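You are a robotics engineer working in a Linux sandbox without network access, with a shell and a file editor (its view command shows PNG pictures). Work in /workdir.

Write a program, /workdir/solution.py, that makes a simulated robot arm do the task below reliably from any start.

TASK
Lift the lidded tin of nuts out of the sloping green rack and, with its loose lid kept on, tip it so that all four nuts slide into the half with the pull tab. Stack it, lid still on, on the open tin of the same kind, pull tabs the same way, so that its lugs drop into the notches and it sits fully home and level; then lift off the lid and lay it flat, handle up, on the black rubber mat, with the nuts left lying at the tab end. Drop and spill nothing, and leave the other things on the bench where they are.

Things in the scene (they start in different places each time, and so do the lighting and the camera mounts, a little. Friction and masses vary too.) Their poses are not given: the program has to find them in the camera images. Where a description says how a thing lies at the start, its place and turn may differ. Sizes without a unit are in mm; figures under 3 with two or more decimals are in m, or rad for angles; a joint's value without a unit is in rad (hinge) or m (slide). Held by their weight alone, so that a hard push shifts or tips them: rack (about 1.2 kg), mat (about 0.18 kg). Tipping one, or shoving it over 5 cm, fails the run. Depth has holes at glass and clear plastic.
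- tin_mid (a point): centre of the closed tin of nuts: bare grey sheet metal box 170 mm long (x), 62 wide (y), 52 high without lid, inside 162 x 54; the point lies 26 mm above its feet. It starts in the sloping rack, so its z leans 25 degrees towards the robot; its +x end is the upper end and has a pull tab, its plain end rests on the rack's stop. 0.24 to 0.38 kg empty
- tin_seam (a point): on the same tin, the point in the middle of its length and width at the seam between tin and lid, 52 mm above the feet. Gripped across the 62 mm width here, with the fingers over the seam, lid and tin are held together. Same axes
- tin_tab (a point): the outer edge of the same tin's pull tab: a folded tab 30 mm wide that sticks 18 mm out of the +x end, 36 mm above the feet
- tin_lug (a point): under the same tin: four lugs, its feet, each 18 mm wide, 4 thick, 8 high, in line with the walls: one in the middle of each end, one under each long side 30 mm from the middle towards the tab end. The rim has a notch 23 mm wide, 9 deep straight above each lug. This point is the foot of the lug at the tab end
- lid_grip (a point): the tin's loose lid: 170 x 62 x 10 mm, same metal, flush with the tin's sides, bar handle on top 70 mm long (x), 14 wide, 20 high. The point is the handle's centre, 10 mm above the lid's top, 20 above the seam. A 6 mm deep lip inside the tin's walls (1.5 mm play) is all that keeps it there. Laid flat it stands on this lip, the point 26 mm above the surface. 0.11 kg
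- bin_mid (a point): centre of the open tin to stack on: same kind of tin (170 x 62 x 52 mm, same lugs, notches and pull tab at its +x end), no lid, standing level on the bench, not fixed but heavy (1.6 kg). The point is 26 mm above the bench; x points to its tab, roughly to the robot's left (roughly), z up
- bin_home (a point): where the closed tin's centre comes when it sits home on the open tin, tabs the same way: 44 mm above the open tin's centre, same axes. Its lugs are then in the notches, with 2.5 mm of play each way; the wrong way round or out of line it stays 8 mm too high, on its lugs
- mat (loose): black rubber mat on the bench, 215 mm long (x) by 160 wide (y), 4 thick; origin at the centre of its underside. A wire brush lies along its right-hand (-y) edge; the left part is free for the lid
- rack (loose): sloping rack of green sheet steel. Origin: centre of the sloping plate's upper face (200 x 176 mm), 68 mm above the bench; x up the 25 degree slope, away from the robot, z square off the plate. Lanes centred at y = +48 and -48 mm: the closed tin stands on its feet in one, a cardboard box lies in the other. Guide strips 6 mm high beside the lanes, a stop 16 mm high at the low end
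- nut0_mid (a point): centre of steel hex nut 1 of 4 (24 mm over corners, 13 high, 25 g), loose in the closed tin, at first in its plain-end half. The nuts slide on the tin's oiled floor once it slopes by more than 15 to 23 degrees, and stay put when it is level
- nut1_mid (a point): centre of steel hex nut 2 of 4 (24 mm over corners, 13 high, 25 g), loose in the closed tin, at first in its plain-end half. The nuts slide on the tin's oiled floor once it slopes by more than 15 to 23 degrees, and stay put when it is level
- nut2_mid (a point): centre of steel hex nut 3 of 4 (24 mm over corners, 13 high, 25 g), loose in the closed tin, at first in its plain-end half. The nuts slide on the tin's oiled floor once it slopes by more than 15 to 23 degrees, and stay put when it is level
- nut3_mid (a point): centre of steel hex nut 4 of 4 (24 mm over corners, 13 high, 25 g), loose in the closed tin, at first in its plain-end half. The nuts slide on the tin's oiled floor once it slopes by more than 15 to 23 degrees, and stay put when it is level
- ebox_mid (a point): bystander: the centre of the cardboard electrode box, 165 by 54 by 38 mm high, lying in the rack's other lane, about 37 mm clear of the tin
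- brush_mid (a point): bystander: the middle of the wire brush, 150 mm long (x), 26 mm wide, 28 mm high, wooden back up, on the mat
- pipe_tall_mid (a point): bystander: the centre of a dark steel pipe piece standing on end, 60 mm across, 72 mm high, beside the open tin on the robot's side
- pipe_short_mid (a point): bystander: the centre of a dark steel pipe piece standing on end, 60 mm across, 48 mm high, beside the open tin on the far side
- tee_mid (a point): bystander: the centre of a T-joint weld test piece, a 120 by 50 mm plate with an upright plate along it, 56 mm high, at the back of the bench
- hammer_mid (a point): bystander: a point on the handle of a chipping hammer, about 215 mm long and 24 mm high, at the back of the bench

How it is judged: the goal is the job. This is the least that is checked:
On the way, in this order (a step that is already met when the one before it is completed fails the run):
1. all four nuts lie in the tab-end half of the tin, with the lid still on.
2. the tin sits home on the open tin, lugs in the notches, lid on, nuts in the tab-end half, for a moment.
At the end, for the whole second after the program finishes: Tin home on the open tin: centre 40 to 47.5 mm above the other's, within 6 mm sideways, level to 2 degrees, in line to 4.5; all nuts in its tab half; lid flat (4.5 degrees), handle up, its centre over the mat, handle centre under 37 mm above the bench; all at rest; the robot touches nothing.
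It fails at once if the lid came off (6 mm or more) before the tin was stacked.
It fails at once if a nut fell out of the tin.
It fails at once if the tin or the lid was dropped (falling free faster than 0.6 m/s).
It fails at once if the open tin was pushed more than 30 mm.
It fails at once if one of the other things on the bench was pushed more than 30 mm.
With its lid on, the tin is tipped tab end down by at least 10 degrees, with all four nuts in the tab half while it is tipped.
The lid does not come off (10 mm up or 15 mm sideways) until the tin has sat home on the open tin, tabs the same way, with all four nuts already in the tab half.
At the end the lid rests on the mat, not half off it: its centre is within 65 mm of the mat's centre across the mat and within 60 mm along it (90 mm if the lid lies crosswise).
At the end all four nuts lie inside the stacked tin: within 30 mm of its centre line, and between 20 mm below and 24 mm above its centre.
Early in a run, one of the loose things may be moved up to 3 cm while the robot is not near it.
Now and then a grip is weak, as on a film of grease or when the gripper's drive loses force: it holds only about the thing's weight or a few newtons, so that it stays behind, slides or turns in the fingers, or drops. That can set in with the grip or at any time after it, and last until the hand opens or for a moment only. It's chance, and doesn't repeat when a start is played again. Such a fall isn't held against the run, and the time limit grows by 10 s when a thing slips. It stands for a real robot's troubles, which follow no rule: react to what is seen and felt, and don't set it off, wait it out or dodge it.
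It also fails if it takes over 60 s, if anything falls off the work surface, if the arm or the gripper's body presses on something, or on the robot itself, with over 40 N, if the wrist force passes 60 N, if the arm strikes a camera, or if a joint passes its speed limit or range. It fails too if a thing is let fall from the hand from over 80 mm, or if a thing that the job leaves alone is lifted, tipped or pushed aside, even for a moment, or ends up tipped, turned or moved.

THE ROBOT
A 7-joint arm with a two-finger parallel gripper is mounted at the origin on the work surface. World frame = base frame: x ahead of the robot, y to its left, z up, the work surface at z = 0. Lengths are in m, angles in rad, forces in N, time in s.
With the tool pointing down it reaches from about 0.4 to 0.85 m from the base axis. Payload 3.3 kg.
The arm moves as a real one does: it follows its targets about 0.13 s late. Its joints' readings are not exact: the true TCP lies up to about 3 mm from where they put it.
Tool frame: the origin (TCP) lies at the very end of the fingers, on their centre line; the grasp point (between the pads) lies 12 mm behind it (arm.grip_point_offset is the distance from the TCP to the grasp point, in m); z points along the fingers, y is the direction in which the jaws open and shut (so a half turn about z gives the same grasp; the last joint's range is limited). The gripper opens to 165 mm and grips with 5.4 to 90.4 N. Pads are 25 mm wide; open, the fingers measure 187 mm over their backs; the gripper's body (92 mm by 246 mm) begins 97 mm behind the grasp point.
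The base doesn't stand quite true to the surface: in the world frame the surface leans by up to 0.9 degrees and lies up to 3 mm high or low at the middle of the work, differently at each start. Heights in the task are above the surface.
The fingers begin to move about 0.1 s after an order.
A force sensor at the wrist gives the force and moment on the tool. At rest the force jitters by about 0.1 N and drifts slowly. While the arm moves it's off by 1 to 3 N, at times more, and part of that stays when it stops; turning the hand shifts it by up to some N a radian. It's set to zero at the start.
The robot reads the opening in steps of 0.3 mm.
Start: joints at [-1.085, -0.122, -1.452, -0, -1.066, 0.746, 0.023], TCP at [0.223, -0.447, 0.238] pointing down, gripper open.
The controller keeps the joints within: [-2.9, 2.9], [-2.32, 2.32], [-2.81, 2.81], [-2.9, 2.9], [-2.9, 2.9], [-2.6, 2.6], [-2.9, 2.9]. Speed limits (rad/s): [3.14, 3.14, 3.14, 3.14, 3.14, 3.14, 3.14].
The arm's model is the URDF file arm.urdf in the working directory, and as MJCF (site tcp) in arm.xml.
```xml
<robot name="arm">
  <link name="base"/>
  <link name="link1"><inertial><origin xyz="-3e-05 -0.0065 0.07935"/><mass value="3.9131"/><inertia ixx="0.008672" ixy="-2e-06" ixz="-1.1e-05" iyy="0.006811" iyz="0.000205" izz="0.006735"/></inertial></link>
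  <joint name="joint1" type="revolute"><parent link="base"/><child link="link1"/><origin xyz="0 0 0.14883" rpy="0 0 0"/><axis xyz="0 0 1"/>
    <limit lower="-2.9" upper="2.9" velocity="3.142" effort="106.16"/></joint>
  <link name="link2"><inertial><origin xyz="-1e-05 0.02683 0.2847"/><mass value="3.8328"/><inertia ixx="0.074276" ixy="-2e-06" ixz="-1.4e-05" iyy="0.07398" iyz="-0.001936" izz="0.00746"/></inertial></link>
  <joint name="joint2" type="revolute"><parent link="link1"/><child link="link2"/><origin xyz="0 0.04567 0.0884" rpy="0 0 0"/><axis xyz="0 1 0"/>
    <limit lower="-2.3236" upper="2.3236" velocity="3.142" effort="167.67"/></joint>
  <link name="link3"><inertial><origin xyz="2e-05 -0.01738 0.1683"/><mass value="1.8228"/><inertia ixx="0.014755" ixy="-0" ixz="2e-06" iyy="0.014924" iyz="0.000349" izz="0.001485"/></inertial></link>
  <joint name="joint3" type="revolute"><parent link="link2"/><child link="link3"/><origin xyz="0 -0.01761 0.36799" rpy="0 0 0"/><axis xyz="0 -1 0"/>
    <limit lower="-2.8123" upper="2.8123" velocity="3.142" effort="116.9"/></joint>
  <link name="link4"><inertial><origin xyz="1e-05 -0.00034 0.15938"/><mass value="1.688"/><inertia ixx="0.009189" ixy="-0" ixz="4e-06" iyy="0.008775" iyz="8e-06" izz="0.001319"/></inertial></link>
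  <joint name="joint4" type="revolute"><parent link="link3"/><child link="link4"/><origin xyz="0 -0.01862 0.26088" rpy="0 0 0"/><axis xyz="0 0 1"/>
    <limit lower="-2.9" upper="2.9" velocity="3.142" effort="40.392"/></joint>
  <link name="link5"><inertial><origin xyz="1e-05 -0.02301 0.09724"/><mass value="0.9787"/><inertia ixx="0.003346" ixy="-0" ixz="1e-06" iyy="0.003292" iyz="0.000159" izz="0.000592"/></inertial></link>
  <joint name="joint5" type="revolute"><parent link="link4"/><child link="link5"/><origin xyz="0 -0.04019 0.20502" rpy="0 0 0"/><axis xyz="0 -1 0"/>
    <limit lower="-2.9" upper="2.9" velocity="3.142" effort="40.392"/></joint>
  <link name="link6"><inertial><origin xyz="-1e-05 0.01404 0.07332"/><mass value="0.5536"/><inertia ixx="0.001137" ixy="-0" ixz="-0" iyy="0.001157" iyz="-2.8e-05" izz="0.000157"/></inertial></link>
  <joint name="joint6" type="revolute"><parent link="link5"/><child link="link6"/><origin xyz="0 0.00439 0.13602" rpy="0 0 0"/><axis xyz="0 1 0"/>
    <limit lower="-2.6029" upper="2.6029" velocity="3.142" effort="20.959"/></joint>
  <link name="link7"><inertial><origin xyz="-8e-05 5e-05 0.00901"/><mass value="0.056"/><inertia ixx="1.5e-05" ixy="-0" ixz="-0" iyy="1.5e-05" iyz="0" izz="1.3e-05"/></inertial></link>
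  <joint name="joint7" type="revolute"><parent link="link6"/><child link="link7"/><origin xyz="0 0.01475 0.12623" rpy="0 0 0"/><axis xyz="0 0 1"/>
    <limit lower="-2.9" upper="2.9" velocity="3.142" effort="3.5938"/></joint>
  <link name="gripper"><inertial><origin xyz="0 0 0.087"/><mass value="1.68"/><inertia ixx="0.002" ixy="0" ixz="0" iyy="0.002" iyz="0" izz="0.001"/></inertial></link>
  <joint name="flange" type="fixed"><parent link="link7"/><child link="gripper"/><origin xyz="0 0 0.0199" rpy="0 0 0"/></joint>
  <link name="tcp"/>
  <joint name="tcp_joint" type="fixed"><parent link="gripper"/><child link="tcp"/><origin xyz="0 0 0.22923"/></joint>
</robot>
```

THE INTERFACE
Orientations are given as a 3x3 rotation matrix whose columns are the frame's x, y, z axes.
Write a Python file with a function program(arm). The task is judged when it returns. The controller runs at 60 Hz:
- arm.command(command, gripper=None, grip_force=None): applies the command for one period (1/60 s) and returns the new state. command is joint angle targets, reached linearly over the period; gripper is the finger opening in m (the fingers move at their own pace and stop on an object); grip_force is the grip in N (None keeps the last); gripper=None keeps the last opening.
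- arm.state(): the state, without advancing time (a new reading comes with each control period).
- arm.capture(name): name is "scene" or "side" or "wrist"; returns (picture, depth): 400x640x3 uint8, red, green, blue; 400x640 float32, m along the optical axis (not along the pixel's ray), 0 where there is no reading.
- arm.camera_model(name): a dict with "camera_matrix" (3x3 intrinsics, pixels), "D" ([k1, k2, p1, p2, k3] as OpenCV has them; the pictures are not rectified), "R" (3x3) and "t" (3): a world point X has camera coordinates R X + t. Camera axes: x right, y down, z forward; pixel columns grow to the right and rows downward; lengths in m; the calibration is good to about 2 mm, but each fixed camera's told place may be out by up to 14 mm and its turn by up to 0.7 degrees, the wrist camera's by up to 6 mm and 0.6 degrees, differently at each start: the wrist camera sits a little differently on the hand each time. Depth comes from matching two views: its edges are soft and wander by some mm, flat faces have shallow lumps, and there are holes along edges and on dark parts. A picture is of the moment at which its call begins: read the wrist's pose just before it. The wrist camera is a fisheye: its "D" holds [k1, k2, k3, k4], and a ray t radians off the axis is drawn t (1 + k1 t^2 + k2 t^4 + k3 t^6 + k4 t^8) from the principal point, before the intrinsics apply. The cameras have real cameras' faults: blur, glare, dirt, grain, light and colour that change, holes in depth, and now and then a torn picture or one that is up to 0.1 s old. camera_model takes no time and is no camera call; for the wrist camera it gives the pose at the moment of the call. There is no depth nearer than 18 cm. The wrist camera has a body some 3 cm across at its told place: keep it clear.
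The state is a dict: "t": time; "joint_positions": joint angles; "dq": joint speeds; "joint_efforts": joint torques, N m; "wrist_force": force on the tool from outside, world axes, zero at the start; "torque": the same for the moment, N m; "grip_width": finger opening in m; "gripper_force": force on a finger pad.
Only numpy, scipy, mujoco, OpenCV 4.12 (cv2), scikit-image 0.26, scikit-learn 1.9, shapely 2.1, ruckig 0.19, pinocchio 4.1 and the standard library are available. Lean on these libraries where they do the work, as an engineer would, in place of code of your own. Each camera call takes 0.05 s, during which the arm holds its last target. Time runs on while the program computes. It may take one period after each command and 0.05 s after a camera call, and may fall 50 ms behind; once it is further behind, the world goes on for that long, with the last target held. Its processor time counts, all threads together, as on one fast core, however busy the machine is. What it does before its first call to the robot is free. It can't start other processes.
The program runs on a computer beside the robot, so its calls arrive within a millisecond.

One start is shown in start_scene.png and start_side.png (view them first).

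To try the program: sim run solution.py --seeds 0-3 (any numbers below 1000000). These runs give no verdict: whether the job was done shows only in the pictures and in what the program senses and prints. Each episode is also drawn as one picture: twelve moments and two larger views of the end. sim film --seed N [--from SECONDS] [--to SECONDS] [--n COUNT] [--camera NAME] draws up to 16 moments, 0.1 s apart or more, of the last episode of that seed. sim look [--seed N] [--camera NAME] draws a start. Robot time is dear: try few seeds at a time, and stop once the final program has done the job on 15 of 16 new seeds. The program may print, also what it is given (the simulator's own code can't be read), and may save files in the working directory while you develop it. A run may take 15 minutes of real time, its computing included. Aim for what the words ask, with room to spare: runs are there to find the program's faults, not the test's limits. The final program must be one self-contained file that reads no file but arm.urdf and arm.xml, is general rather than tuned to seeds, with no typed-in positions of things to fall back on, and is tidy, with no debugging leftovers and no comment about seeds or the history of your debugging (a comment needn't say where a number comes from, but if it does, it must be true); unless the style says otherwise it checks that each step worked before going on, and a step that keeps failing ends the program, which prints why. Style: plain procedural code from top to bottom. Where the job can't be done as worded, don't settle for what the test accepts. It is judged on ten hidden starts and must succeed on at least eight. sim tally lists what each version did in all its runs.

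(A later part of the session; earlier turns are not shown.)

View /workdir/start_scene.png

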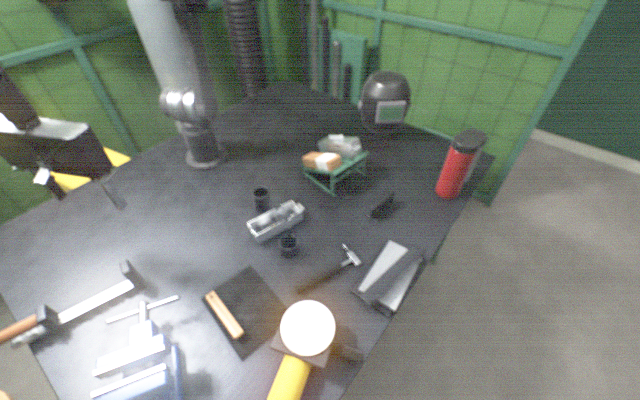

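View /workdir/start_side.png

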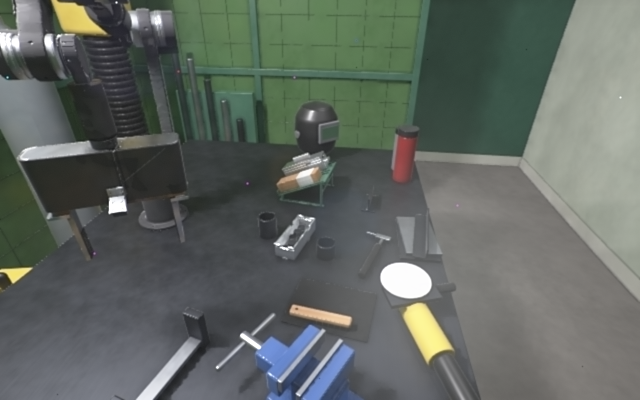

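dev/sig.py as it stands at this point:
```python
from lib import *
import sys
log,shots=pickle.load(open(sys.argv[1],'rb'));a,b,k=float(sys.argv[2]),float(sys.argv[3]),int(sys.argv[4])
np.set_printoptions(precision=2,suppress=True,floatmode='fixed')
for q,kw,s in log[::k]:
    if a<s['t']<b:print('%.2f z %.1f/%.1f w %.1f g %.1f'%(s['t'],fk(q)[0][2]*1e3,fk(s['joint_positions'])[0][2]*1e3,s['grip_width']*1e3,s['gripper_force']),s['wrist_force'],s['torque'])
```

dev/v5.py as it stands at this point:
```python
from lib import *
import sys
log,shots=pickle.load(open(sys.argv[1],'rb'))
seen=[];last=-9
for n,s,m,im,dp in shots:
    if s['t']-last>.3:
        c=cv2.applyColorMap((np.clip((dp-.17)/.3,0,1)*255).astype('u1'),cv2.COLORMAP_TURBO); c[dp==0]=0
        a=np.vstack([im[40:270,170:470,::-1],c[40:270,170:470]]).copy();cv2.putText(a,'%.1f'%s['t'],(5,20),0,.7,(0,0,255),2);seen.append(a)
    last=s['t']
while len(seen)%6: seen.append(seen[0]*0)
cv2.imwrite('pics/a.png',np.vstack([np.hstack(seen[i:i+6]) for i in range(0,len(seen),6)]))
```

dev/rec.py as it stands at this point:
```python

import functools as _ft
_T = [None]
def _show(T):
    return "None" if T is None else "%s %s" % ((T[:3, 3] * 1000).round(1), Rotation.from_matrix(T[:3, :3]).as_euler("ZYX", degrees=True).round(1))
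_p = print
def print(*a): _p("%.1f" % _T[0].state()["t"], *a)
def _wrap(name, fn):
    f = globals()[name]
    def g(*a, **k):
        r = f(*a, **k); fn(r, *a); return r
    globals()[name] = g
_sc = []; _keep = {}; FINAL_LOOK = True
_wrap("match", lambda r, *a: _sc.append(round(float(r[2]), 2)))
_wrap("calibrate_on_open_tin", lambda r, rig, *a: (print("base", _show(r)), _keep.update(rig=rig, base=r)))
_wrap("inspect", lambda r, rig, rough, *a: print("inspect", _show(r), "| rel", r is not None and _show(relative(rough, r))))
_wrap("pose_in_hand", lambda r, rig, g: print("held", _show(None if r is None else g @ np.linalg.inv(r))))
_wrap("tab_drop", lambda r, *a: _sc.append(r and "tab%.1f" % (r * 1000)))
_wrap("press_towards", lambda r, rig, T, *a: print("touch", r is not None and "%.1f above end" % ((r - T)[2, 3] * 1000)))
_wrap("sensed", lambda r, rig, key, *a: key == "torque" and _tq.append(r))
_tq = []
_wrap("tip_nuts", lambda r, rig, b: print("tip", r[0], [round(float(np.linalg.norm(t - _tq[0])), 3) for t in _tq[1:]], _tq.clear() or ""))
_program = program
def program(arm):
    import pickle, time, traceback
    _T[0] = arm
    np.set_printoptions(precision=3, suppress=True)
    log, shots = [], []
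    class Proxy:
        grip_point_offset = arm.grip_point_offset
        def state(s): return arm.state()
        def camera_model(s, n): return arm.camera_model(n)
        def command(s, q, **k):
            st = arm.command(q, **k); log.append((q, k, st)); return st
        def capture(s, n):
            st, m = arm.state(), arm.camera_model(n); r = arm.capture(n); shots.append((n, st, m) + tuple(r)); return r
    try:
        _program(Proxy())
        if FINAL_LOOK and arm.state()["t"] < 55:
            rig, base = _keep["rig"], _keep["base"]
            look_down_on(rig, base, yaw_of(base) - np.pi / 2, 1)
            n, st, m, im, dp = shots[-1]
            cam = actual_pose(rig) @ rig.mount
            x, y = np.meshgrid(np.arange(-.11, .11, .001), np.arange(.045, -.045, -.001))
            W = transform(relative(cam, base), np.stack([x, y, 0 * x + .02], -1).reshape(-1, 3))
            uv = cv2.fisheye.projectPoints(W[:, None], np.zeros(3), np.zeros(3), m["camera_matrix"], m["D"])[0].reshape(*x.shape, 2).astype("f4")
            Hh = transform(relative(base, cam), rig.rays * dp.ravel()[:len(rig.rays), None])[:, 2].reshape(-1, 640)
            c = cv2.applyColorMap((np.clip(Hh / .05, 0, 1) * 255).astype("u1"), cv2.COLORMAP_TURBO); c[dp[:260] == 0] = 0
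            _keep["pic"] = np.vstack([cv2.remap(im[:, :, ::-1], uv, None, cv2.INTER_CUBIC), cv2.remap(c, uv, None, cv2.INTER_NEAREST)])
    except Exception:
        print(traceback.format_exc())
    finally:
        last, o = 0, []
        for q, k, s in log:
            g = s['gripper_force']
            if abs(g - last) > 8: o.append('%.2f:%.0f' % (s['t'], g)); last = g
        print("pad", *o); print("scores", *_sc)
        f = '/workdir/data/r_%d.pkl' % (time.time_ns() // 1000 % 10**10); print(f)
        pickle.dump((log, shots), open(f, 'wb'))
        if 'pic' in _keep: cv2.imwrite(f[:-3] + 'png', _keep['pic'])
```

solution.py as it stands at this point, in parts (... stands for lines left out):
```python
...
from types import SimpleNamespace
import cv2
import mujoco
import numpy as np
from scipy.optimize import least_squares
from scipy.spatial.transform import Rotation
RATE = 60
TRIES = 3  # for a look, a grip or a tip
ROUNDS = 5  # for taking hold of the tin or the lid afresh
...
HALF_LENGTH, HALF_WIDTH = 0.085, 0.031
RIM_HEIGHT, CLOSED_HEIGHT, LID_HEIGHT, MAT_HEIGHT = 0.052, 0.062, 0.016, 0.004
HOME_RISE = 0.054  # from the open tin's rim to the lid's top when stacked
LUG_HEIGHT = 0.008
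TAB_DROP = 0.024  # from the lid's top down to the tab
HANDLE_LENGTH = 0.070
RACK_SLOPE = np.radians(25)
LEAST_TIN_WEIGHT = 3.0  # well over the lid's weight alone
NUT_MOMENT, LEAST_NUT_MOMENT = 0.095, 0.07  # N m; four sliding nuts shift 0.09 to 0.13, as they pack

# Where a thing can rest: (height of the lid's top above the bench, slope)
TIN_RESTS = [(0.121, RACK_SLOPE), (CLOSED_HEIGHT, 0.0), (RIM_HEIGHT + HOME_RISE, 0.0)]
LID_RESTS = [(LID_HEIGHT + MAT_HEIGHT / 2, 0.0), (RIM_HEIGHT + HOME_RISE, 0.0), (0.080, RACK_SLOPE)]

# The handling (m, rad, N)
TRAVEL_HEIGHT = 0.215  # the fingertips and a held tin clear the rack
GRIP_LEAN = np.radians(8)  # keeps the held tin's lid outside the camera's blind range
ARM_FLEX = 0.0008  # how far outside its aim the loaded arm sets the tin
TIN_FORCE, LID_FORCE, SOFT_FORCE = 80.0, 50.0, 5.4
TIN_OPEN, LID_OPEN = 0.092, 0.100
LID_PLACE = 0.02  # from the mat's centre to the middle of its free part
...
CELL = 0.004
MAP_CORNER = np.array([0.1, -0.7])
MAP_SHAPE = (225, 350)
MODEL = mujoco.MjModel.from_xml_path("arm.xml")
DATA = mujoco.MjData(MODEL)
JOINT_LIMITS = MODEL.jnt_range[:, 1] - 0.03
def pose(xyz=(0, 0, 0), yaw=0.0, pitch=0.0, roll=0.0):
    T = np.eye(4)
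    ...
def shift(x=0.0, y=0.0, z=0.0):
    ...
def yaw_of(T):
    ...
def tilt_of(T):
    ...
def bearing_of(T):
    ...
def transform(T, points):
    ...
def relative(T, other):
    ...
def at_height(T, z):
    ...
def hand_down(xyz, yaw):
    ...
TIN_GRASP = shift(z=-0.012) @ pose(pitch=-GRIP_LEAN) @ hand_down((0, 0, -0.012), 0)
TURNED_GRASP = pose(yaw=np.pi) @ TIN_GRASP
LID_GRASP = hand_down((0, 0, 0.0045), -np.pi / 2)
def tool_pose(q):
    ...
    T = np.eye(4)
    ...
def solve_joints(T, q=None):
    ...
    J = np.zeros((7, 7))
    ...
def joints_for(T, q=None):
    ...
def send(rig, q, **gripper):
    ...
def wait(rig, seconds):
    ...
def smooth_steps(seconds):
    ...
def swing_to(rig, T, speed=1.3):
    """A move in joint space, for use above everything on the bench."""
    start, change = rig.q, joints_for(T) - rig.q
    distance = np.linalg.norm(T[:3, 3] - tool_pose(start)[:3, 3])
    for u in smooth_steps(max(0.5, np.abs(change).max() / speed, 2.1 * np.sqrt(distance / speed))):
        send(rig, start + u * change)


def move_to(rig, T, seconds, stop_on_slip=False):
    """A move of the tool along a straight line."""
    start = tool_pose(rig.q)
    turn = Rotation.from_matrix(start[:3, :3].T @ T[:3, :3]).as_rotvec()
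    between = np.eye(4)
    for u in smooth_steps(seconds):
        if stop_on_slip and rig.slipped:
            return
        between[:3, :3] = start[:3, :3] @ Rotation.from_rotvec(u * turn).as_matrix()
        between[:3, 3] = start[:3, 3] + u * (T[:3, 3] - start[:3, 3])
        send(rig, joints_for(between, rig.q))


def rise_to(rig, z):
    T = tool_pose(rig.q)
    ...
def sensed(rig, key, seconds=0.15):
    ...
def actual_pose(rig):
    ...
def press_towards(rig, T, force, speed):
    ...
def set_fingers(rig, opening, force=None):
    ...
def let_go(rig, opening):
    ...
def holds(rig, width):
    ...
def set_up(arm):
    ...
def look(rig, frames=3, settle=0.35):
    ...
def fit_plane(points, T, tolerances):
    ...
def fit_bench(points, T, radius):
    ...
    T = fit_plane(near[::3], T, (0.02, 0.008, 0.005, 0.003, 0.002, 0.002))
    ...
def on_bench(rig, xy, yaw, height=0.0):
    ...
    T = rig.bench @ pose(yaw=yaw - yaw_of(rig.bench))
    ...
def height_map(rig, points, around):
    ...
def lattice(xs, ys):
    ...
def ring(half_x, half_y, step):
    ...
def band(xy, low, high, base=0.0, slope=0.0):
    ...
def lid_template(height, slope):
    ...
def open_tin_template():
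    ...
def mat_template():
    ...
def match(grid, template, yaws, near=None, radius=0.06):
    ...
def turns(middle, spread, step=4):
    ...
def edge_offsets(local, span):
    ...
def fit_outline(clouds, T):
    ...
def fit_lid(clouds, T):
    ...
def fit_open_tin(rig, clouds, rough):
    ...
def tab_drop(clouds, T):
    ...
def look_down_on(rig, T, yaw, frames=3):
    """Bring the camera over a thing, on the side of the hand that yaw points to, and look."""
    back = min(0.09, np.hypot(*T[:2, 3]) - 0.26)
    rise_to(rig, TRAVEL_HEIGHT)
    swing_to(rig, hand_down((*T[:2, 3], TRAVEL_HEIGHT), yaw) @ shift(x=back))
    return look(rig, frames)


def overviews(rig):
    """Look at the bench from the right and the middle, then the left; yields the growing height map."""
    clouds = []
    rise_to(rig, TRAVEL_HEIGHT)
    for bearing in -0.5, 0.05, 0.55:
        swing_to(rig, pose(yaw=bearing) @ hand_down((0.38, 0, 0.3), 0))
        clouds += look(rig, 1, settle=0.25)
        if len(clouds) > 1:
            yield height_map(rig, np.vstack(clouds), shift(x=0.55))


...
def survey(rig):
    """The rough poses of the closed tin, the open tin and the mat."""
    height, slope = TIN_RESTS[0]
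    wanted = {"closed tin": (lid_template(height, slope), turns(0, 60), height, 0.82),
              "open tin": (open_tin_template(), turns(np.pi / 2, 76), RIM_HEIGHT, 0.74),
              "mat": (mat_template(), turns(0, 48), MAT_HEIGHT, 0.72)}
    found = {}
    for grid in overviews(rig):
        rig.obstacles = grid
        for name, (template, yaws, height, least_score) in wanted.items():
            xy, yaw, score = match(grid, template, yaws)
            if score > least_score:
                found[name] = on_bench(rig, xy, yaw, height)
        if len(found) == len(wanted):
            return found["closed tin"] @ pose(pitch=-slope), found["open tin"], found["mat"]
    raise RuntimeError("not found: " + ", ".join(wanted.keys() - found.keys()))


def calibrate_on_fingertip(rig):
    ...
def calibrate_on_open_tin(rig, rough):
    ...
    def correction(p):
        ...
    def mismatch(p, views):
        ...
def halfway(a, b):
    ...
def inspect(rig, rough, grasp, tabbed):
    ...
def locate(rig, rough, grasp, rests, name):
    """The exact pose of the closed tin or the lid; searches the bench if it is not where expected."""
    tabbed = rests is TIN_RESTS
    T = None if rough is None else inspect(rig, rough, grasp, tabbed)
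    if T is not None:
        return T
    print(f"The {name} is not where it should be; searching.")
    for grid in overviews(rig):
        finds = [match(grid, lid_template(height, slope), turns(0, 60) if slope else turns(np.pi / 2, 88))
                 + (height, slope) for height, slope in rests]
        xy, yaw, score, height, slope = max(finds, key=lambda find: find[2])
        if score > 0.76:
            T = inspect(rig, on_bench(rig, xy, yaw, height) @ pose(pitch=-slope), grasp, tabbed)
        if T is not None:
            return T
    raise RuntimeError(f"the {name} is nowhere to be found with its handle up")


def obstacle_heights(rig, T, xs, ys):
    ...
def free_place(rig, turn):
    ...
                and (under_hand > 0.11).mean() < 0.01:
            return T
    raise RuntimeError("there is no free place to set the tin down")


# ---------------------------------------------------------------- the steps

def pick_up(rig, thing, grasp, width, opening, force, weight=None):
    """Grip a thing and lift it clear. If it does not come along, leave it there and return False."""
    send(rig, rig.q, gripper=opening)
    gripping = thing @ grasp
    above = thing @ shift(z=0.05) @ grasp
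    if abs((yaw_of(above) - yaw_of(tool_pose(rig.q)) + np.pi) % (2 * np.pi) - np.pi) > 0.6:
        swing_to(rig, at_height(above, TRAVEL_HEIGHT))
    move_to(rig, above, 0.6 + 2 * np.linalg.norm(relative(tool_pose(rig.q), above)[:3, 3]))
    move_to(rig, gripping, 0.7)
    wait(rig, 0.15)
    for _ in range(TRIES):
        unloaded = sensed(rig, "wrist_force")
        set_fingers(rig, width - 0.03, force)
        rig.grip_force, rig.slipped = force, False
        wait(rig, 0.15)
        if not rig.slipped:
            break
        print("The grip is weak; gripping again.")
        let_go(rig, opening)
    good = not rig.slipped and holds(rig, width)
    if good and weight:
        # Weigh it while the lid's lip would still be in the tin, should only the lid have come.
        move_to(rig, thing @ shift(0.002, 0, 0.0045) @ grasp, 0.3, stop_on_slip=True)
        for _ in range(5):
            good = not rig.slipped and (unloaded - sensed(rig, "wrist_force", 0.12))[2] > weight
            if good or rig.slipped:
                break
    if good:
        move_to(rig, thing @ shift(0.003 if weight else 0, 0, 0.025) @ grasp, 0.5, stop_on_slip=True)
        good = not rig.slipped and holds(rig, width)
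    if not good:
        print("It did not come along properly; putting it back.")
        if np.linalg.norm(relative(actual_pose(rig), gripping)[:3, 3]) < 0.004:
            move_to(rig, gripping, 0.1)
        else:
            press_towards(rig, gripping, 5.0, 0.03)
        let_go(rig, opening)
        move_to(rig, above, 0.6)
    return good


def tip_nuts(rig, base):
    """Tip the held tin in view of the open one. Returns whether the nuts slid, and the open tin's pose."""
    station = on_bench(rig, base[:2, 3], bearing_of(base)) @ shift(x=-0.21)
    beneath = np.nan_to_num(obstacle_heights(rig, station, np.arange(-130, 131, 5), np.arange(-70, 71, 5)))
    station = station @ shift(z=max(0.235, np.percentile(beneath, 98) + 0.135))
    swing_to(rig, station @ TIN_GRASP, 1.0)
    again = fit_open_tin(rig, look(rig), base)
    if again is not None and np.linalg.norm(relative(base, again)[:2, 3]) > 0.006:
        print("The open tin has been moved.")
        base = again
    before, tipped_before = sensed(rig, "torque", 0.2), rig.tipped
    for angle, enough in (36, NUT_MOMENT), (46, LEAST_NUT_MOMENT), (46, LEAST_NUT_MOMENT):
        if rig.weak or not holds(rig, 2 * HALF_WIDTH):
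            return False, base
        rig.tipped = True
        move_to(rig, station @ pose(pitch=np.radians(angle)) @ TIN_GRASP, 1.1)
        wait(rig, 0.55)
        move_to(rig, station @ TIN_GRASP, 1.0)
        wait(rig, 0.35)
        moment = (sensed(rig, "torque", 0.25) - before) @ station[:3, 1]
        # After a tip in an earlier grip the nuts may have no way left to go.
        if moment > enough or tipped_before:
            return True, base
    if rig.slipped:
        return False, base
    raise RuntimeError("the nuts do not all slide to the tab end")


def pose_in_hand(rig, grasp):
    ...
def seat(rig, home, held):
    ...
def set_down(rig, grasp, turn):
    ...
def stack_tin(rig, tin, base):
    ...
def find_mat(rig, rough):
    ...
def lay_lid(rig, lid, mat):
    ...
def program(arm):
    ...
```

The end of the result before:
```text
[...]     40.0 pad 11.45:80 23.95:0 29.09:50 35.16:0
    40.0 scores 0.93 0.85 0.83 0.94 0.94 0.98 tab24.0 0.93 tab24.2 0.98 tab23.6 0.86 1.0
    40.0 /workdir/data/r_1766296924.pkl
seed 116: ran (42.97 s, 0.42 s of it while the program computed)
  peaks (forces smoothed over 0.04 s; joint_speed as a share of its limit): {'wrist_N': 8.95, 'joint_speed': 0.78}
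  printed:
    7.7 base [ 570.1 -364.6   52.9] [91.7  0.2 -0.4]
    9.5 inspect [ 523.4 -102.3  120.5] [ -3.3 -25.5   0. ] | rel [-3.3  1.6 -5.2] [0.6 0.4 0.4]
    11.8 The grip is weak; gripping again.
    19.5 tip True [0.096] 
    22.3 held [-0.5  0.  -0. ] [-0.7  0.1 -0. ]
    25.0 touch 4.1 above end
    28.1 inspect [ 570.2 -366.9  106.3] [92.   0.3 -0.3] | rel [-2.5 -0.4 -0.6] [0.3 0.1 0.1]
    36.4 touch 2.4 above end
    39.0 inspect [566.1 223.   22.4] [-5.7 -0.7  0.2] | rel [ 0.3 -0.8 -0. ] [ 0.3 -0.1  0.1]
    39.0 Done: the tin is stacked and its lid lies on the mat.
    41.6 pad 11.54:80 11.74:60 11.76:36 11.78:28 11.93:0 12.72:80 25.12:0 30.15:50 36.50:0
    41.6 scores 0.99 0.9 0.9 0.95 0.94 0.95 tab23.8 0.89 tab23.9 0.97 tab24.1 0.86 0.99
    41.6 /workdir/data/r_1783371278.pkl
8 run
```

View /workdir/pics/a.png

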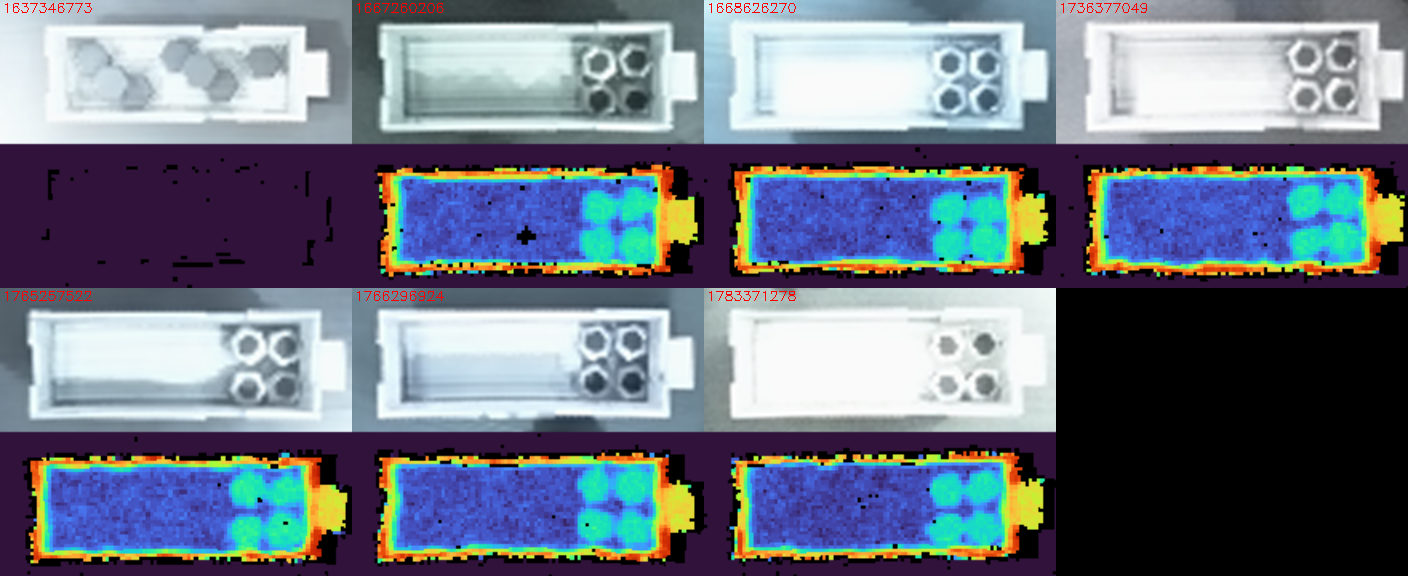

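```bash
cd /workdir; python3 dev/sig.py data/r_1637346773.pkl 12.4 14.3 2; python3 dev/v5.py data/r_1637346773.pkl; sim film --seed 110 --from 12.7 --to 15 --n 16 --camera side
```

View /workdir/pics/a.png

```text
12.42 z 101.7/97.2 w 61.7 g 79.9 [ 3.25  2.33 -4.31] [0.11 0.74 0.14]
12.45 z 101.7/97.3 w 61.7 g 80.0 [ 2.96  2.51 -4.54] [0.09 0.85 0.05]
12.48 z 101.7/97.5 w 61.7 g 80.0 [ 2.37  2.27 -4.45] [0.08 0.90 0.04]
12.52 z 101.7/97.8 w 61.7 g 79.9 [ 2.17  2.62 -4.24] [0.08 0.99 0.03]
12.55 z 101.7/98.1 w 61.7 g 79.9 [ 2.03  2.46 -4.03] [0.08 1.11 0.00]
12.58 z 101.7/98.3 w 61.7 g 79.9 [ 1.56  2.35 -3.98] [ 0.10  1.20 -0.01]
12.62 z 102.1/98.5 w 61.7 g 79.9 [ 1.69  2.23 -4.26] [ 0.04  1.26 -0.04]
12.65 z 102.8/98.7 w 61.7 g 79.9 [ 1.11  2.24 -4.62] [ 0.03  1.33 -0.02]
12.68 z 104.0/99.0 w 61.7 g 79.9 [ 1.56  2.18 -4.94] [ 0.04  1.34 -0.02]
12.72 z 105.6/99.4 w 61.7 g 79.9 [ 1.91  2.35 -4.99] [ 0.04  1.26 -0.01]
12.75 z 107.7/100.1 w 61.7 g 79.9 [ 2.95  2.30 -5.39] [ 0.02  1.12 -0.01]
12.78 z 109.9/101.2 w 61.7 g 79.9 [ 2.97  1.41 -5.60] [0.01 1.09 0.00]
12.82 z 112.3/102.6 w 61.7 g 79.9 [ 2.70  1.57 -5.06] [ 0.04  1.24 -0.02]
12.85 z 114.5/104.4 w 61.7 g 79.9 [ 0.49  2.41 -5.36] [ 0.07  1.38 -0.04]
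12.88 z 116.6/106.4 w 61.7 g 79.9 [ 0.66  2.64 -5.22] [ 0.07  1.50 -0.05]
12.92 z 118.2/108.6 w 61.7 g 79.9 [ 0.72  2.44 -4.78] [ 0.08  1.64 -0.06]
12.95 z 119.4/110.7 w 61.7 g 79.9 [ 0.49  1.75 -4.58] [ 0.05  1.67 -0.07]
12.98 z 120.2/113.0 w 61.7 g 80.0 [-0.32  2.96 -4.55] [0.16 1.66 0.03]
13.02 z 120.4/115.5 w 61.9 g 25.3 [-0.68  1.54 -2.53] [ 0.04  1.26 -0.03]
13.05 z 120.4/117.9 w 61.7 g 80.2 [-9.01  2.64 13.35] [0.33 1.57 0.14]
13.08 z 120.4/118.4 w 61.7 g 80.0 [-1.37  1.14 -2.70] [-0.06  1.52 -0.13]
13.12 z 120.4/118.8 w 61.7 g 80.0 [ 0.11  1.94 -4.49] [ 0.07  1.72 -0.04]
13.15 z 120.4/119.1 w 61.7 g 80.0 [-1.06  4.24 -5.06] [0.34 1.78 0.14]
13.18 z 119.9/119.4 w 61.7 g 80.0 [ 0.22  2.21 -4.06] [ 0.05  1.60 -0.04]
13.22 z 118.9/119.6 w 61.7 g 80.0 [-0.02  2.11 -4.22] [ 0.02  1.60 -0.08]
13.25 z 118.0/119.6 w 61.7 g 80.0 [ 0.32  1.91 -5.10] [ 0.05  1.61 -0.06]
13.28 z 117.1/119.6 w 61.7 g 80.0 [ 0.04  2.32 -4.86] [ 0.04  1.63 -0.06]
13.32 z 116.1/119.7 w 61.7 g 80.0 [-1.00  2.14 -5.36] [ 0.03  1.82 -0.06]
13.35 z 115.2/119.9 w 61.7 g 80.0 [-0.11  1.92 -4.54] [ 0.01  1.61 -0.08]
13.38 z 114.2/119.9 w 61.7 g 80.0 [ 0.00  1.99 -4.61] [ 0.05  1.54 -0.03]
13.42 z 113.3/119.4 w 61.7 g 80.0 [ 0.65  2.06 -4.39] [ 0.07  1.54 -0.05]
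13.45 z 112.3/118.7 w 61.7 g 80.0 [-0.09  2.51 -3.31] [ 0.08  1.51 -0.01]
13.48 z 111.4/117.9 w 61.7 g 80.0 [-0.77  2.60 -1.84] [ 0.07  1.67 -0.05]
13.52 z 110.5/117.1 w 61.7 g 80.0 [-0.57  2.29 -0.62] [ 0.05  1.57 -0.07]
13.55 z 109.5/116.4 w 61.7 g 80.0 [-0.66  2.62  0.41] [ 0.05  1.54 -0.06]
13.58 z 108.6/115.7 w 61.7 g 80.0 [-1.71  2.65  3.31] [ 0.02  1.58 -0.07]
13.62 z 107.6/115.2 w 61.7 g 80.0 [-1.36  2.88  3.54] [ 0.04  1.38 -0.07]
13.65 z 106.7/114.5 w 61.7 g 80.0 [-0.80  2.00  4.41] [ 0.05  1.21 -0.04]
13.68 z 105.7/113.7 w 61.7 g 80.0 [-0.97  2.04  4.62] [ 0.06  1.21 -0.02]
13.72 z 104.8/113.2 w 61.7 g 80.0 [-9.24  2.36 13.70] [ 0.01  1.53 -0.08]
13.75 z 104.7/113.3 w 61.7 g 80.0 [-7.82  1.09 14.75] [-0.23  1.11 -0.22]
13.78 z 109.3/113.3 w 61.7 g 80.0 [-6.73  1.49 14.15] [-0.15  1.05 -0.35]
13.82 z 113.9/113.3 w 61.7 g 80.0 [-5.86  2.05 12.47] [ 0.10  1.16 -0.21]
13.85 z 114.2/113.3 w 61.7 g 80.0 [-6.23  1.69 13.13] [ 0.02  1.05 -0.31]
13.88 z 114.2/113.4 w 61.7 g 80.0 [-3.42  2.41  7.14] [ 0.04  1.27 -0.15]
13.92 z 114.2/113.4 w 61.7 g 80.0 [-0.46  2.74  3.87] [0.16 1.14 0.01]
13.95 z 114.2/113.3 w 62.5 g 0.0 [-0.39  2.55  0.80] [ 0.05  0.91 -0.01]
13.98 z 114.2/113.0 w 67.3 g 0.0 [-0.45  1.53  0.80] [ 0.01  0.93 -0.05]
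14.02 z 114.2/112.7 w 74.3 g 0.0 [0.27 1.95 0.80] [ 0.04  0.91 -0.04]
14.05 z 114.2/112.6 w 82.0 g 0.0 [0.05 1.84 0.58] [ 0.01  0.93 -0.05]
14.08 z 114.2/112.5 w 86.9 g 0.0 [0.03 1.88 0.73] [ 0.01  0.93 -0.06]
14.12 z 114.2/112.5 w 89.4 g 0.0 [-0.11  1.99  0.73] [ 0.02  0.92 -0.05]
14.15 z 114.2/112.6 w 90.7 g 0.0 [-0.08  1.92  0.66] [ 0.03  0.93 -0.06]
14.18 z 114.2/112.7 w 91.5 g 0.0 [-0.03  2.10  0.67] [ 0.00  0.91 -0.05]
14.22 z 114.2/112.9 w 91.7 g 0.0 [0.26 2.17 0.70] [ 0.02  0.92 -0.06]
14.25 z 114.2/113.1 w 91.7 g 0.0 [0.21 2.12 0.52] [ 0.02  0.92 -0.06]
14.28 z 114.2/113.3 w 92.0 g 0.0 [-0.14  2.03  0.69] [ 0.02  0.91 -0.07]
picture: /workdir/pics/part_1_110.png
```

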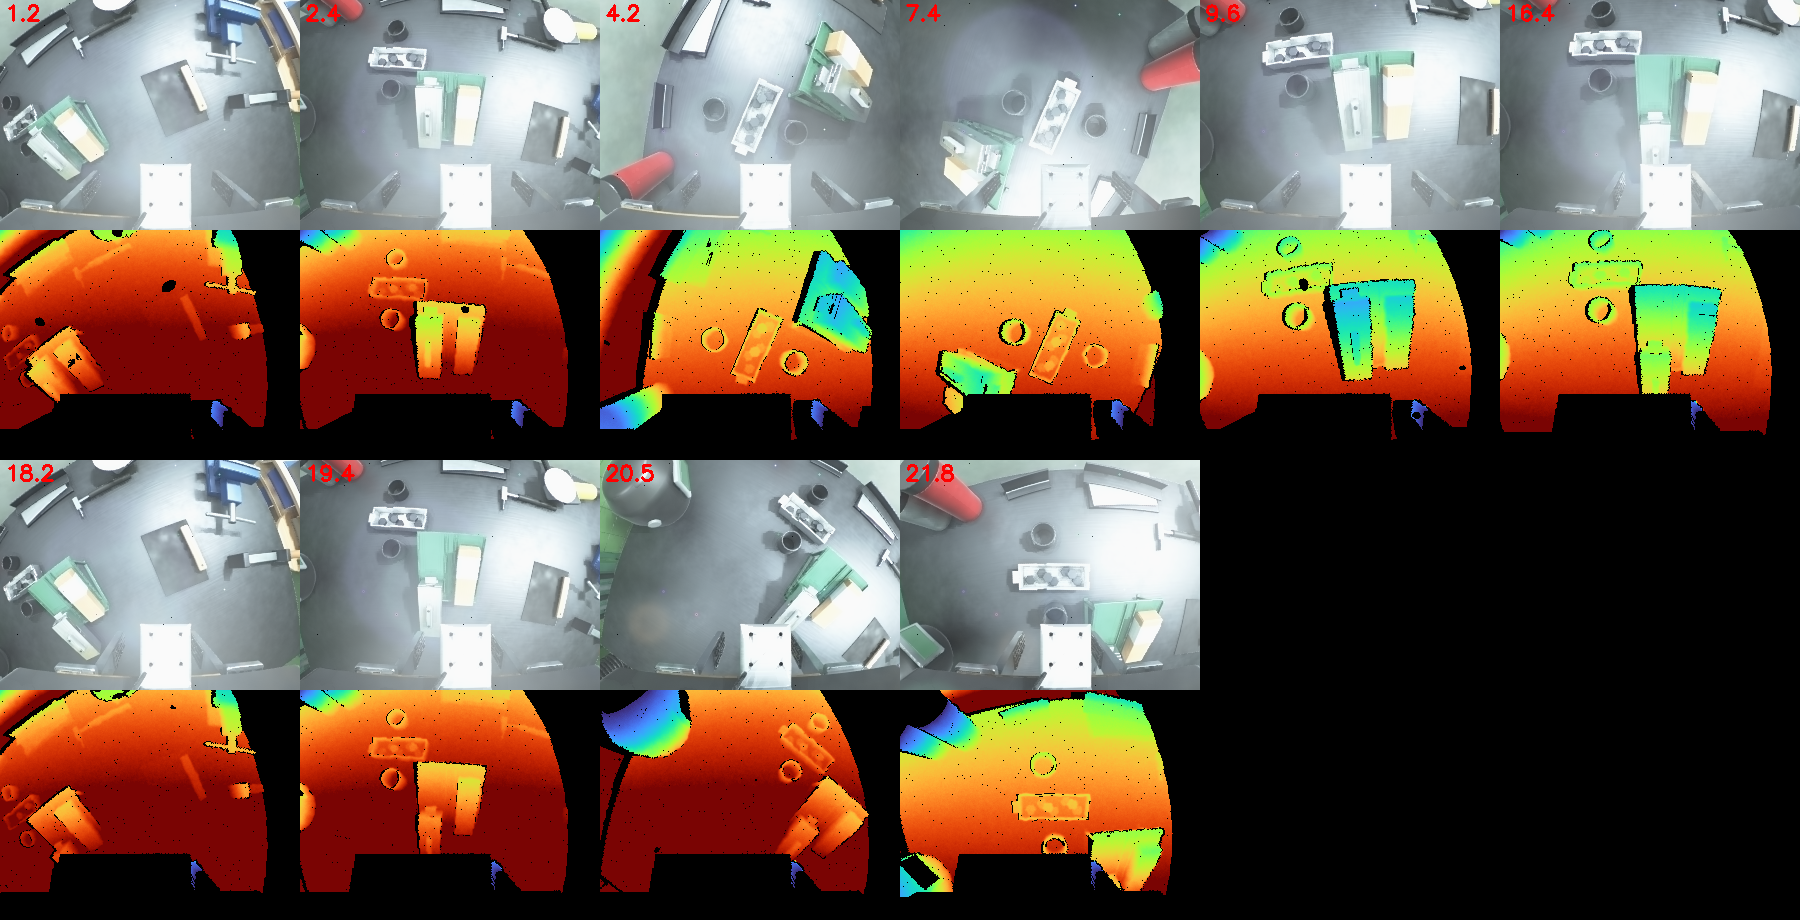

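```bash
cd /workdir; python3 - <<'E'
s=open('solution.py').read()
def rep(a,b):
    global s
    assert s.count(a)==1,a
    s=s.replace(a,b)
rep("seconds, stop_on_slip=False)","seconds, stop_if_weak=False)")
rep("if stop_on_slip and rig.slipped:","if stop_if_weak and rig.weak:")
rep(s[s.index("def pick_up("):s.index("def tip_nuts")],'''def carries(rig, width, unloaded, weight):
    """Whether the thing is firm between the fingers, with at least this weight (if any) on the wrist."""
    for _ in range(5):
        felt = (unloaded - sensed(rig, "wrist_force", 0.12))[2]
        if rig.weak or not holds(rig, width):
            return False
        if weight is None or felt > weight:
            return True
    return False


def pick_up(rig, thing, grasp, width, opening, force, weight=None):
    """Grip a thing and lift it clear. If it does not come along, leave it there and return False."""
    send(rig, rig.q, gripper=opening)
    gripping = thing @ grasp
    above = thing @ shift(z=0.05) @ grasp
    if abs(yaw_of(relative(tool_pose(rig.q), above))) > 0.6:
        swing_to(rig, at_height(above, TRAVEL_HEIGHT))
    move_to(rig, above, 0.6 + 2 * np.linalg.norm(relative(tool_pose(rig.q), above)[:3, 3]))
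    move_to(rig, gripping, 0.7)
    wait(rig, 0.15)
    for _ in range(TRIES):
        unloaded = sensed(rig, "wrist_force")
        set_fingers(rig, width - 0.03, force)
        rig.grip_force, rig.slipped = force, False
        wait(rig, 0.15)
        if not rig.slipped:
            break
        print("The grip is weak; gripping again.")
        let_go(rig, opening)

    # Straight up, so that what slides falls back into its place. The tin is first weighed so low
    # that the lid's lip is still inside it, should only the lid have come.
    good = not rig.slipped and holds(rig, width)
    for height, seconds in [(0.005, 0.3), (0.028, 0.5)] if weight else [(0.025, 0.5)]:
        if good:
            move_to(rig, shift(z=height) @ gripping, seconds, stop_if_weak=True)
            good = carries(rig, width, unloaded, weight)
    if good:
        return True

    print("It did not come along properly; putting it back.")
    if actual_pose(rig)[2, 3] - gripping[2, 3] < 0.004:
        move_to(rig, gripping, 0.1)
    else:
        clear_of_stop = shift(x=0.003 if tilt_of(thing) > RACK_SLOPE / 2 else 0)
        press_towards(rig, thing @ clear_of_stop @ grasp, 8.0, 0.03)
    let_go(rig, opening)
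    move_to(rig, above, 0.6)
    return False


''')
rep("= 0.095, 0.07","= 0.087, 0.07")
rep('''TIN_RESTS = [(0.121, RACK_SLOPE), (CLOSED_HEIGHT, 0.0), (RIM_HEIGHT + HOME_RISE, 0.0)]
LID_RESTS = [(LID_HEIGHT + MAT_HEIGHT / 2, 0.0), (RIM_HEIGHT + HOME_RISE, 0.0), (0.080, RACK_SLOPE)]
''','''TIN_RESTS = [(0.121, RACK_SLOPE),  # in the rack
             (0.085, np.radians(16)),  # with one end on the rack's stop
             (CLOSED_HEIGHT, 0.0),  # on the bench
             (RIM_HEIGHT + HOME_RISE, 0.0)]  # stacked
LID_RESTS = [(LID_HEIGHT + MAT_HEIGHT / 2, 0.0),  # on the bench or the mat
             (RIM_HEIGHT + HOME_RISE, 0.0),  # on the stacked tin
             (0.080, RACK_SLOPE)]  # in the rack
''')
rep("def overviews(rig):","def overviews(rig, reach):")
rep("hand_down((0.38, 0, 0.3), 0))","hand_down((reach, 0, 0.3), 0))")
rep("    for grid in overviews(rig):\n        rig.obs","    for grid in overviews(rig, 0.38):\n        rig.obs")
rep("    for grid in overviews(rig):\n        finds","    for grid in overviews(rig, 0.3):\n        finds")
open('solution.py','w').write(s)
r=open('dev/rec.py').read()
r=r.replace("shots.append((n, st, m) + tuple(r))","shots.append((n, st, m, r[0], r[1].astype('f2')))")
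r=r.replace("pickle.dump((log, shots), open(f, 'wb'))","pickle.dump((log, shots[:42]), open(f, 'wb'))")
open('dev/rec.py','w').write(r)
E
# forced recovery paths
cat > dev/fA.py <<'E'

_tn = tip_nuts; _n = [0]
def tip_nuts(rig, base):      # pretend the grip reads weak on reaching the station
    _n[0] += 1
    if _n[0] == 1: rig.grip_force = 200.0
    return _tn(rig, base)
E
cat > dev/fB.py <<'E'

_sj = solve_joints
def solve_joints(T, q=None):  # pretend the plain grasp cannot reach home
    import sys
    fr = sys._getframe(1)
    if fr.f_code.co_name == "stack_tin" and fr.f_locals["grasp"] is TIN_GRASP: return None
    return _sj(T, q)
E
cat > dev/fC.py <<'E'

_seat = seat
def seat(rig, home, held):    # aim 4 mm off
    return _seat(rig, home @ shift(x=0.0042), held)
_fm = find_mat
_ll = lay_lid
_pt = press_towards
def lay_lid(rig, lid, mat):   # leave the lid on the bench first, then search for it
    pick_up(rig, lid, LID_GRASP, HANDLE_LENGTH, LID_OPEN, LID_FORCE)
    p = free_place(rig, 1.0) @ shift(z=LID_HEIGHT - CLOSED_HEIGHT)
    rise_to(rig, TRAVEL_HEIGHT); swing_to(rig, at_height(p @ LID_GRASP, TRAVEL_HEIGHT)); move_to(rig, p @ shift(z=.01) @ LID_GRASP, 1.0); wait(rig, .2)
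    press_towards(rig, p @ shift(z=-.004) @ LID_GRASP, 2.5, .02); let_go(rig, LID_OPEN)
    _ll(rig, locate(rig, None, LID_GRASP, LID_RESTS, "lid"), mat)
E
for v in A B C; do cat solution.py dev/f$v.py dev/rec.py > dev/run$v.py; done
sim run dev/runA.py --seeds 110 | grep -v drawn; sim run dev/runB.py --seeds 0 | grep -v drawn; sim run dev/runC.py --seeds 3 | grep -v drawn
```

```text
seed 110: ran (51.54 s, 0.53 s of it while the program computed)
  peaks (forces smoothed over 0.04 s; joint_speed as a share of its limit): {'wrist_N': 16.0, 'joint_speed': 0.77}
  printed:
    7.7 base [643.3 204.4  52.9] [84.  -0.2 -1.1]
    9.9 inspect [454.1  87.9 118.2] [ -1.6 -26.3  -0. ] | rel [ 0.8  0.2 -3.3] [ 5.8 -0.2  2.7]
    15.2 tip False [] 
    15.2 Setting the tin down for a new grip.
    18.9 touch 6.5 above end
    21.5 inspect [358.  258.8  59.9] [35.6 -1.2 -0.4] | rel [ 1.8 -1.1  1.5] [-0.4 -0.1  0.1]
    30.7 tip True [0.119] 
    32.5 held [-1.7  0.  -0.1] [-0.3  0.2 -0. ]
    35.1 touch 6.3 above end
    38.2 inspect [643.1 204.5 107.9] [84.2 -0.1 -1.2] | rel [ 0.2 -1.   1. ] [ 0.3  0.  -0.1]
    45.8 touch 3.7 above end
    48.5 inspect [ 433.5 -308.6   16.8] [-4.2 -0.9 -0.2] | rel [ 0.4 -0.6  0.6] [-0.2 -0.  -0.1]
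    48.5 Done: the tin is stacked and its lid lies on the mat.
    50.1 pad 12.01:80 19.04:0 23.73:80 35.17:0 40.33:50 45.96:0
    50.1 scores 0.92 0.82 0.89 0.96 0.97 0.92 tab23.9 0.86 1.0 tab23.9 0.84 tab24.2 0.97 tab23.7 0.9 1.0
    50.1 /workdir/data/r_1973147646.pkl
1 run
seed 0: ran (56.4 s, 0.33 s of it while the program computed)
  peaks (forces smoothed over 0.04 s; joint_speed as a share of its limit): {'wrist_N': 13.97, 'joint_speed': 0.78}
  printed:
    7.6 base [ 554.6 -231.4   52.7] [130.    0.   -0.2]
    9.6 inspect [506.6  77.9 123.2] [  0.5 -25.5   0.5] | rel [ 4.5 -2.1 -5.8] [ 0.7 -0.3  0.2]
    18.8 tip True [0.103] 
    18.8 Setting the tin down for a new grip.
    23.4 touch 3.9 above end
    28.2 inspect [ 348.  -158.1   63.7] [66.1 -0.2 -0.1] | rel [-2.9 -2.2  0. ] [0.1 0.  0. ]
    34.2 held [ 1.2  0.  -0.6] [-0.2 -0.2  0. ]
    36.8 touch 6.1 above end
    40.0 inspect [ 555.2 -233.   106.4] [129.8   0.   -0.1] | rel [-1.6  0.4 -0.3] [-0.2  0.   0.1]
    49.1 touch 2.9 above end
    51.8 inspect [479.6 396.   26. ] [-8.1 -0.3  0.3] | rel [ 0.8  0.5 -0.1] [-0.1  0.  -0.3]
    51.8 Done: the tin is stacked and its lid lies on the mat.
    55.0 pad 11.74:80 23.52:0 30.34:80 36.91:0 42.10:50 49.22:0
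    55.0 scores 0.98 0.94 0.89 0.93 0.97 0.99 tab24.1 0.93 1.0 tab22.9 None 0.95 tab24.0 0.9 1.0
    55.0 /workdir/data/r_2100394164.pkl
1 run
seed 3: ran (59.78 s, 0.42 s of it while the program computed)
  peaks (forces smoothed over 0.04 s; joint_speed as a share of its limit): {'wrist_N': 14.83, 'joint_speed': 0.77}
  printed:
    7.6 base [639.2  56.8  51. ] [48.7 -0.8 -0.9]
    9.3 inspect [ 491.1 -223.6  114.5] [ 26.5 -25.9  -0.7] | rel [ 1.9  2.8 -6.8] [2.2 0.1 0.6]
    18.7 tip True [0.099] 
    20.2 held [-2.3  0.  -1.2] [-0.3  0.2 -0. ]
    22.3 touch 12.7 above end
    22.3 The lugs missed the notches.
    24.0 touch 12.5 above end
    24.0 The lugs missed the notches.
    25.6 touch 12.4 above end
    25.6 The lugs missed the notches.
    27.3 touch 12.7 above end
    27.3 The lugs missed the notches.
    29.1 touch 12.4 above end
    29.1 The lugs missed the notches.
    30.7 touch 12.7 above end
    30.7 The lugs missed the notches.
    32.9 touch 5.0 above end
    36.1 inspect [644.   55.5 105.3] [48.6 -0.9 -0.9] | rel [ 3.  -5.3  0.2] [-0.1 -0.  -0. ]
    42.6 touch 4.5 above end
    43.1 The lid is not where it should be; searching.
    47.6 inspect [441.5  -1.1  12.2] [57.2 -0.6 -1.1] | rel [ 6.4  2.9 -2.2] [ 3.2  0.  -0.1]
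    55.7 touch 3.6 above end
    58.3 inspect [446.5 373.4  17.4] [ 5.9 -1.2  0.3] | rel [ 1.1  1.5 -0.2] [-0.1 -0.   0.2]
    58.3 Done: the tin is stacked and its lid lies on the mat.
    58.4 pad 11.37:80 32.99:0 38.20:50 42.75:0 49.83:50 55.85:0
    58.4 scores 1.0 0.89 0.9 0.97 0.97 0.93 tab24.2 0.88 tab24.1 0.97 tab24.2 1.0 0.66 0.69 1.0 0.89 1.0
    58.4 /workdir/data/r_2241986639.pkl
1 run
```

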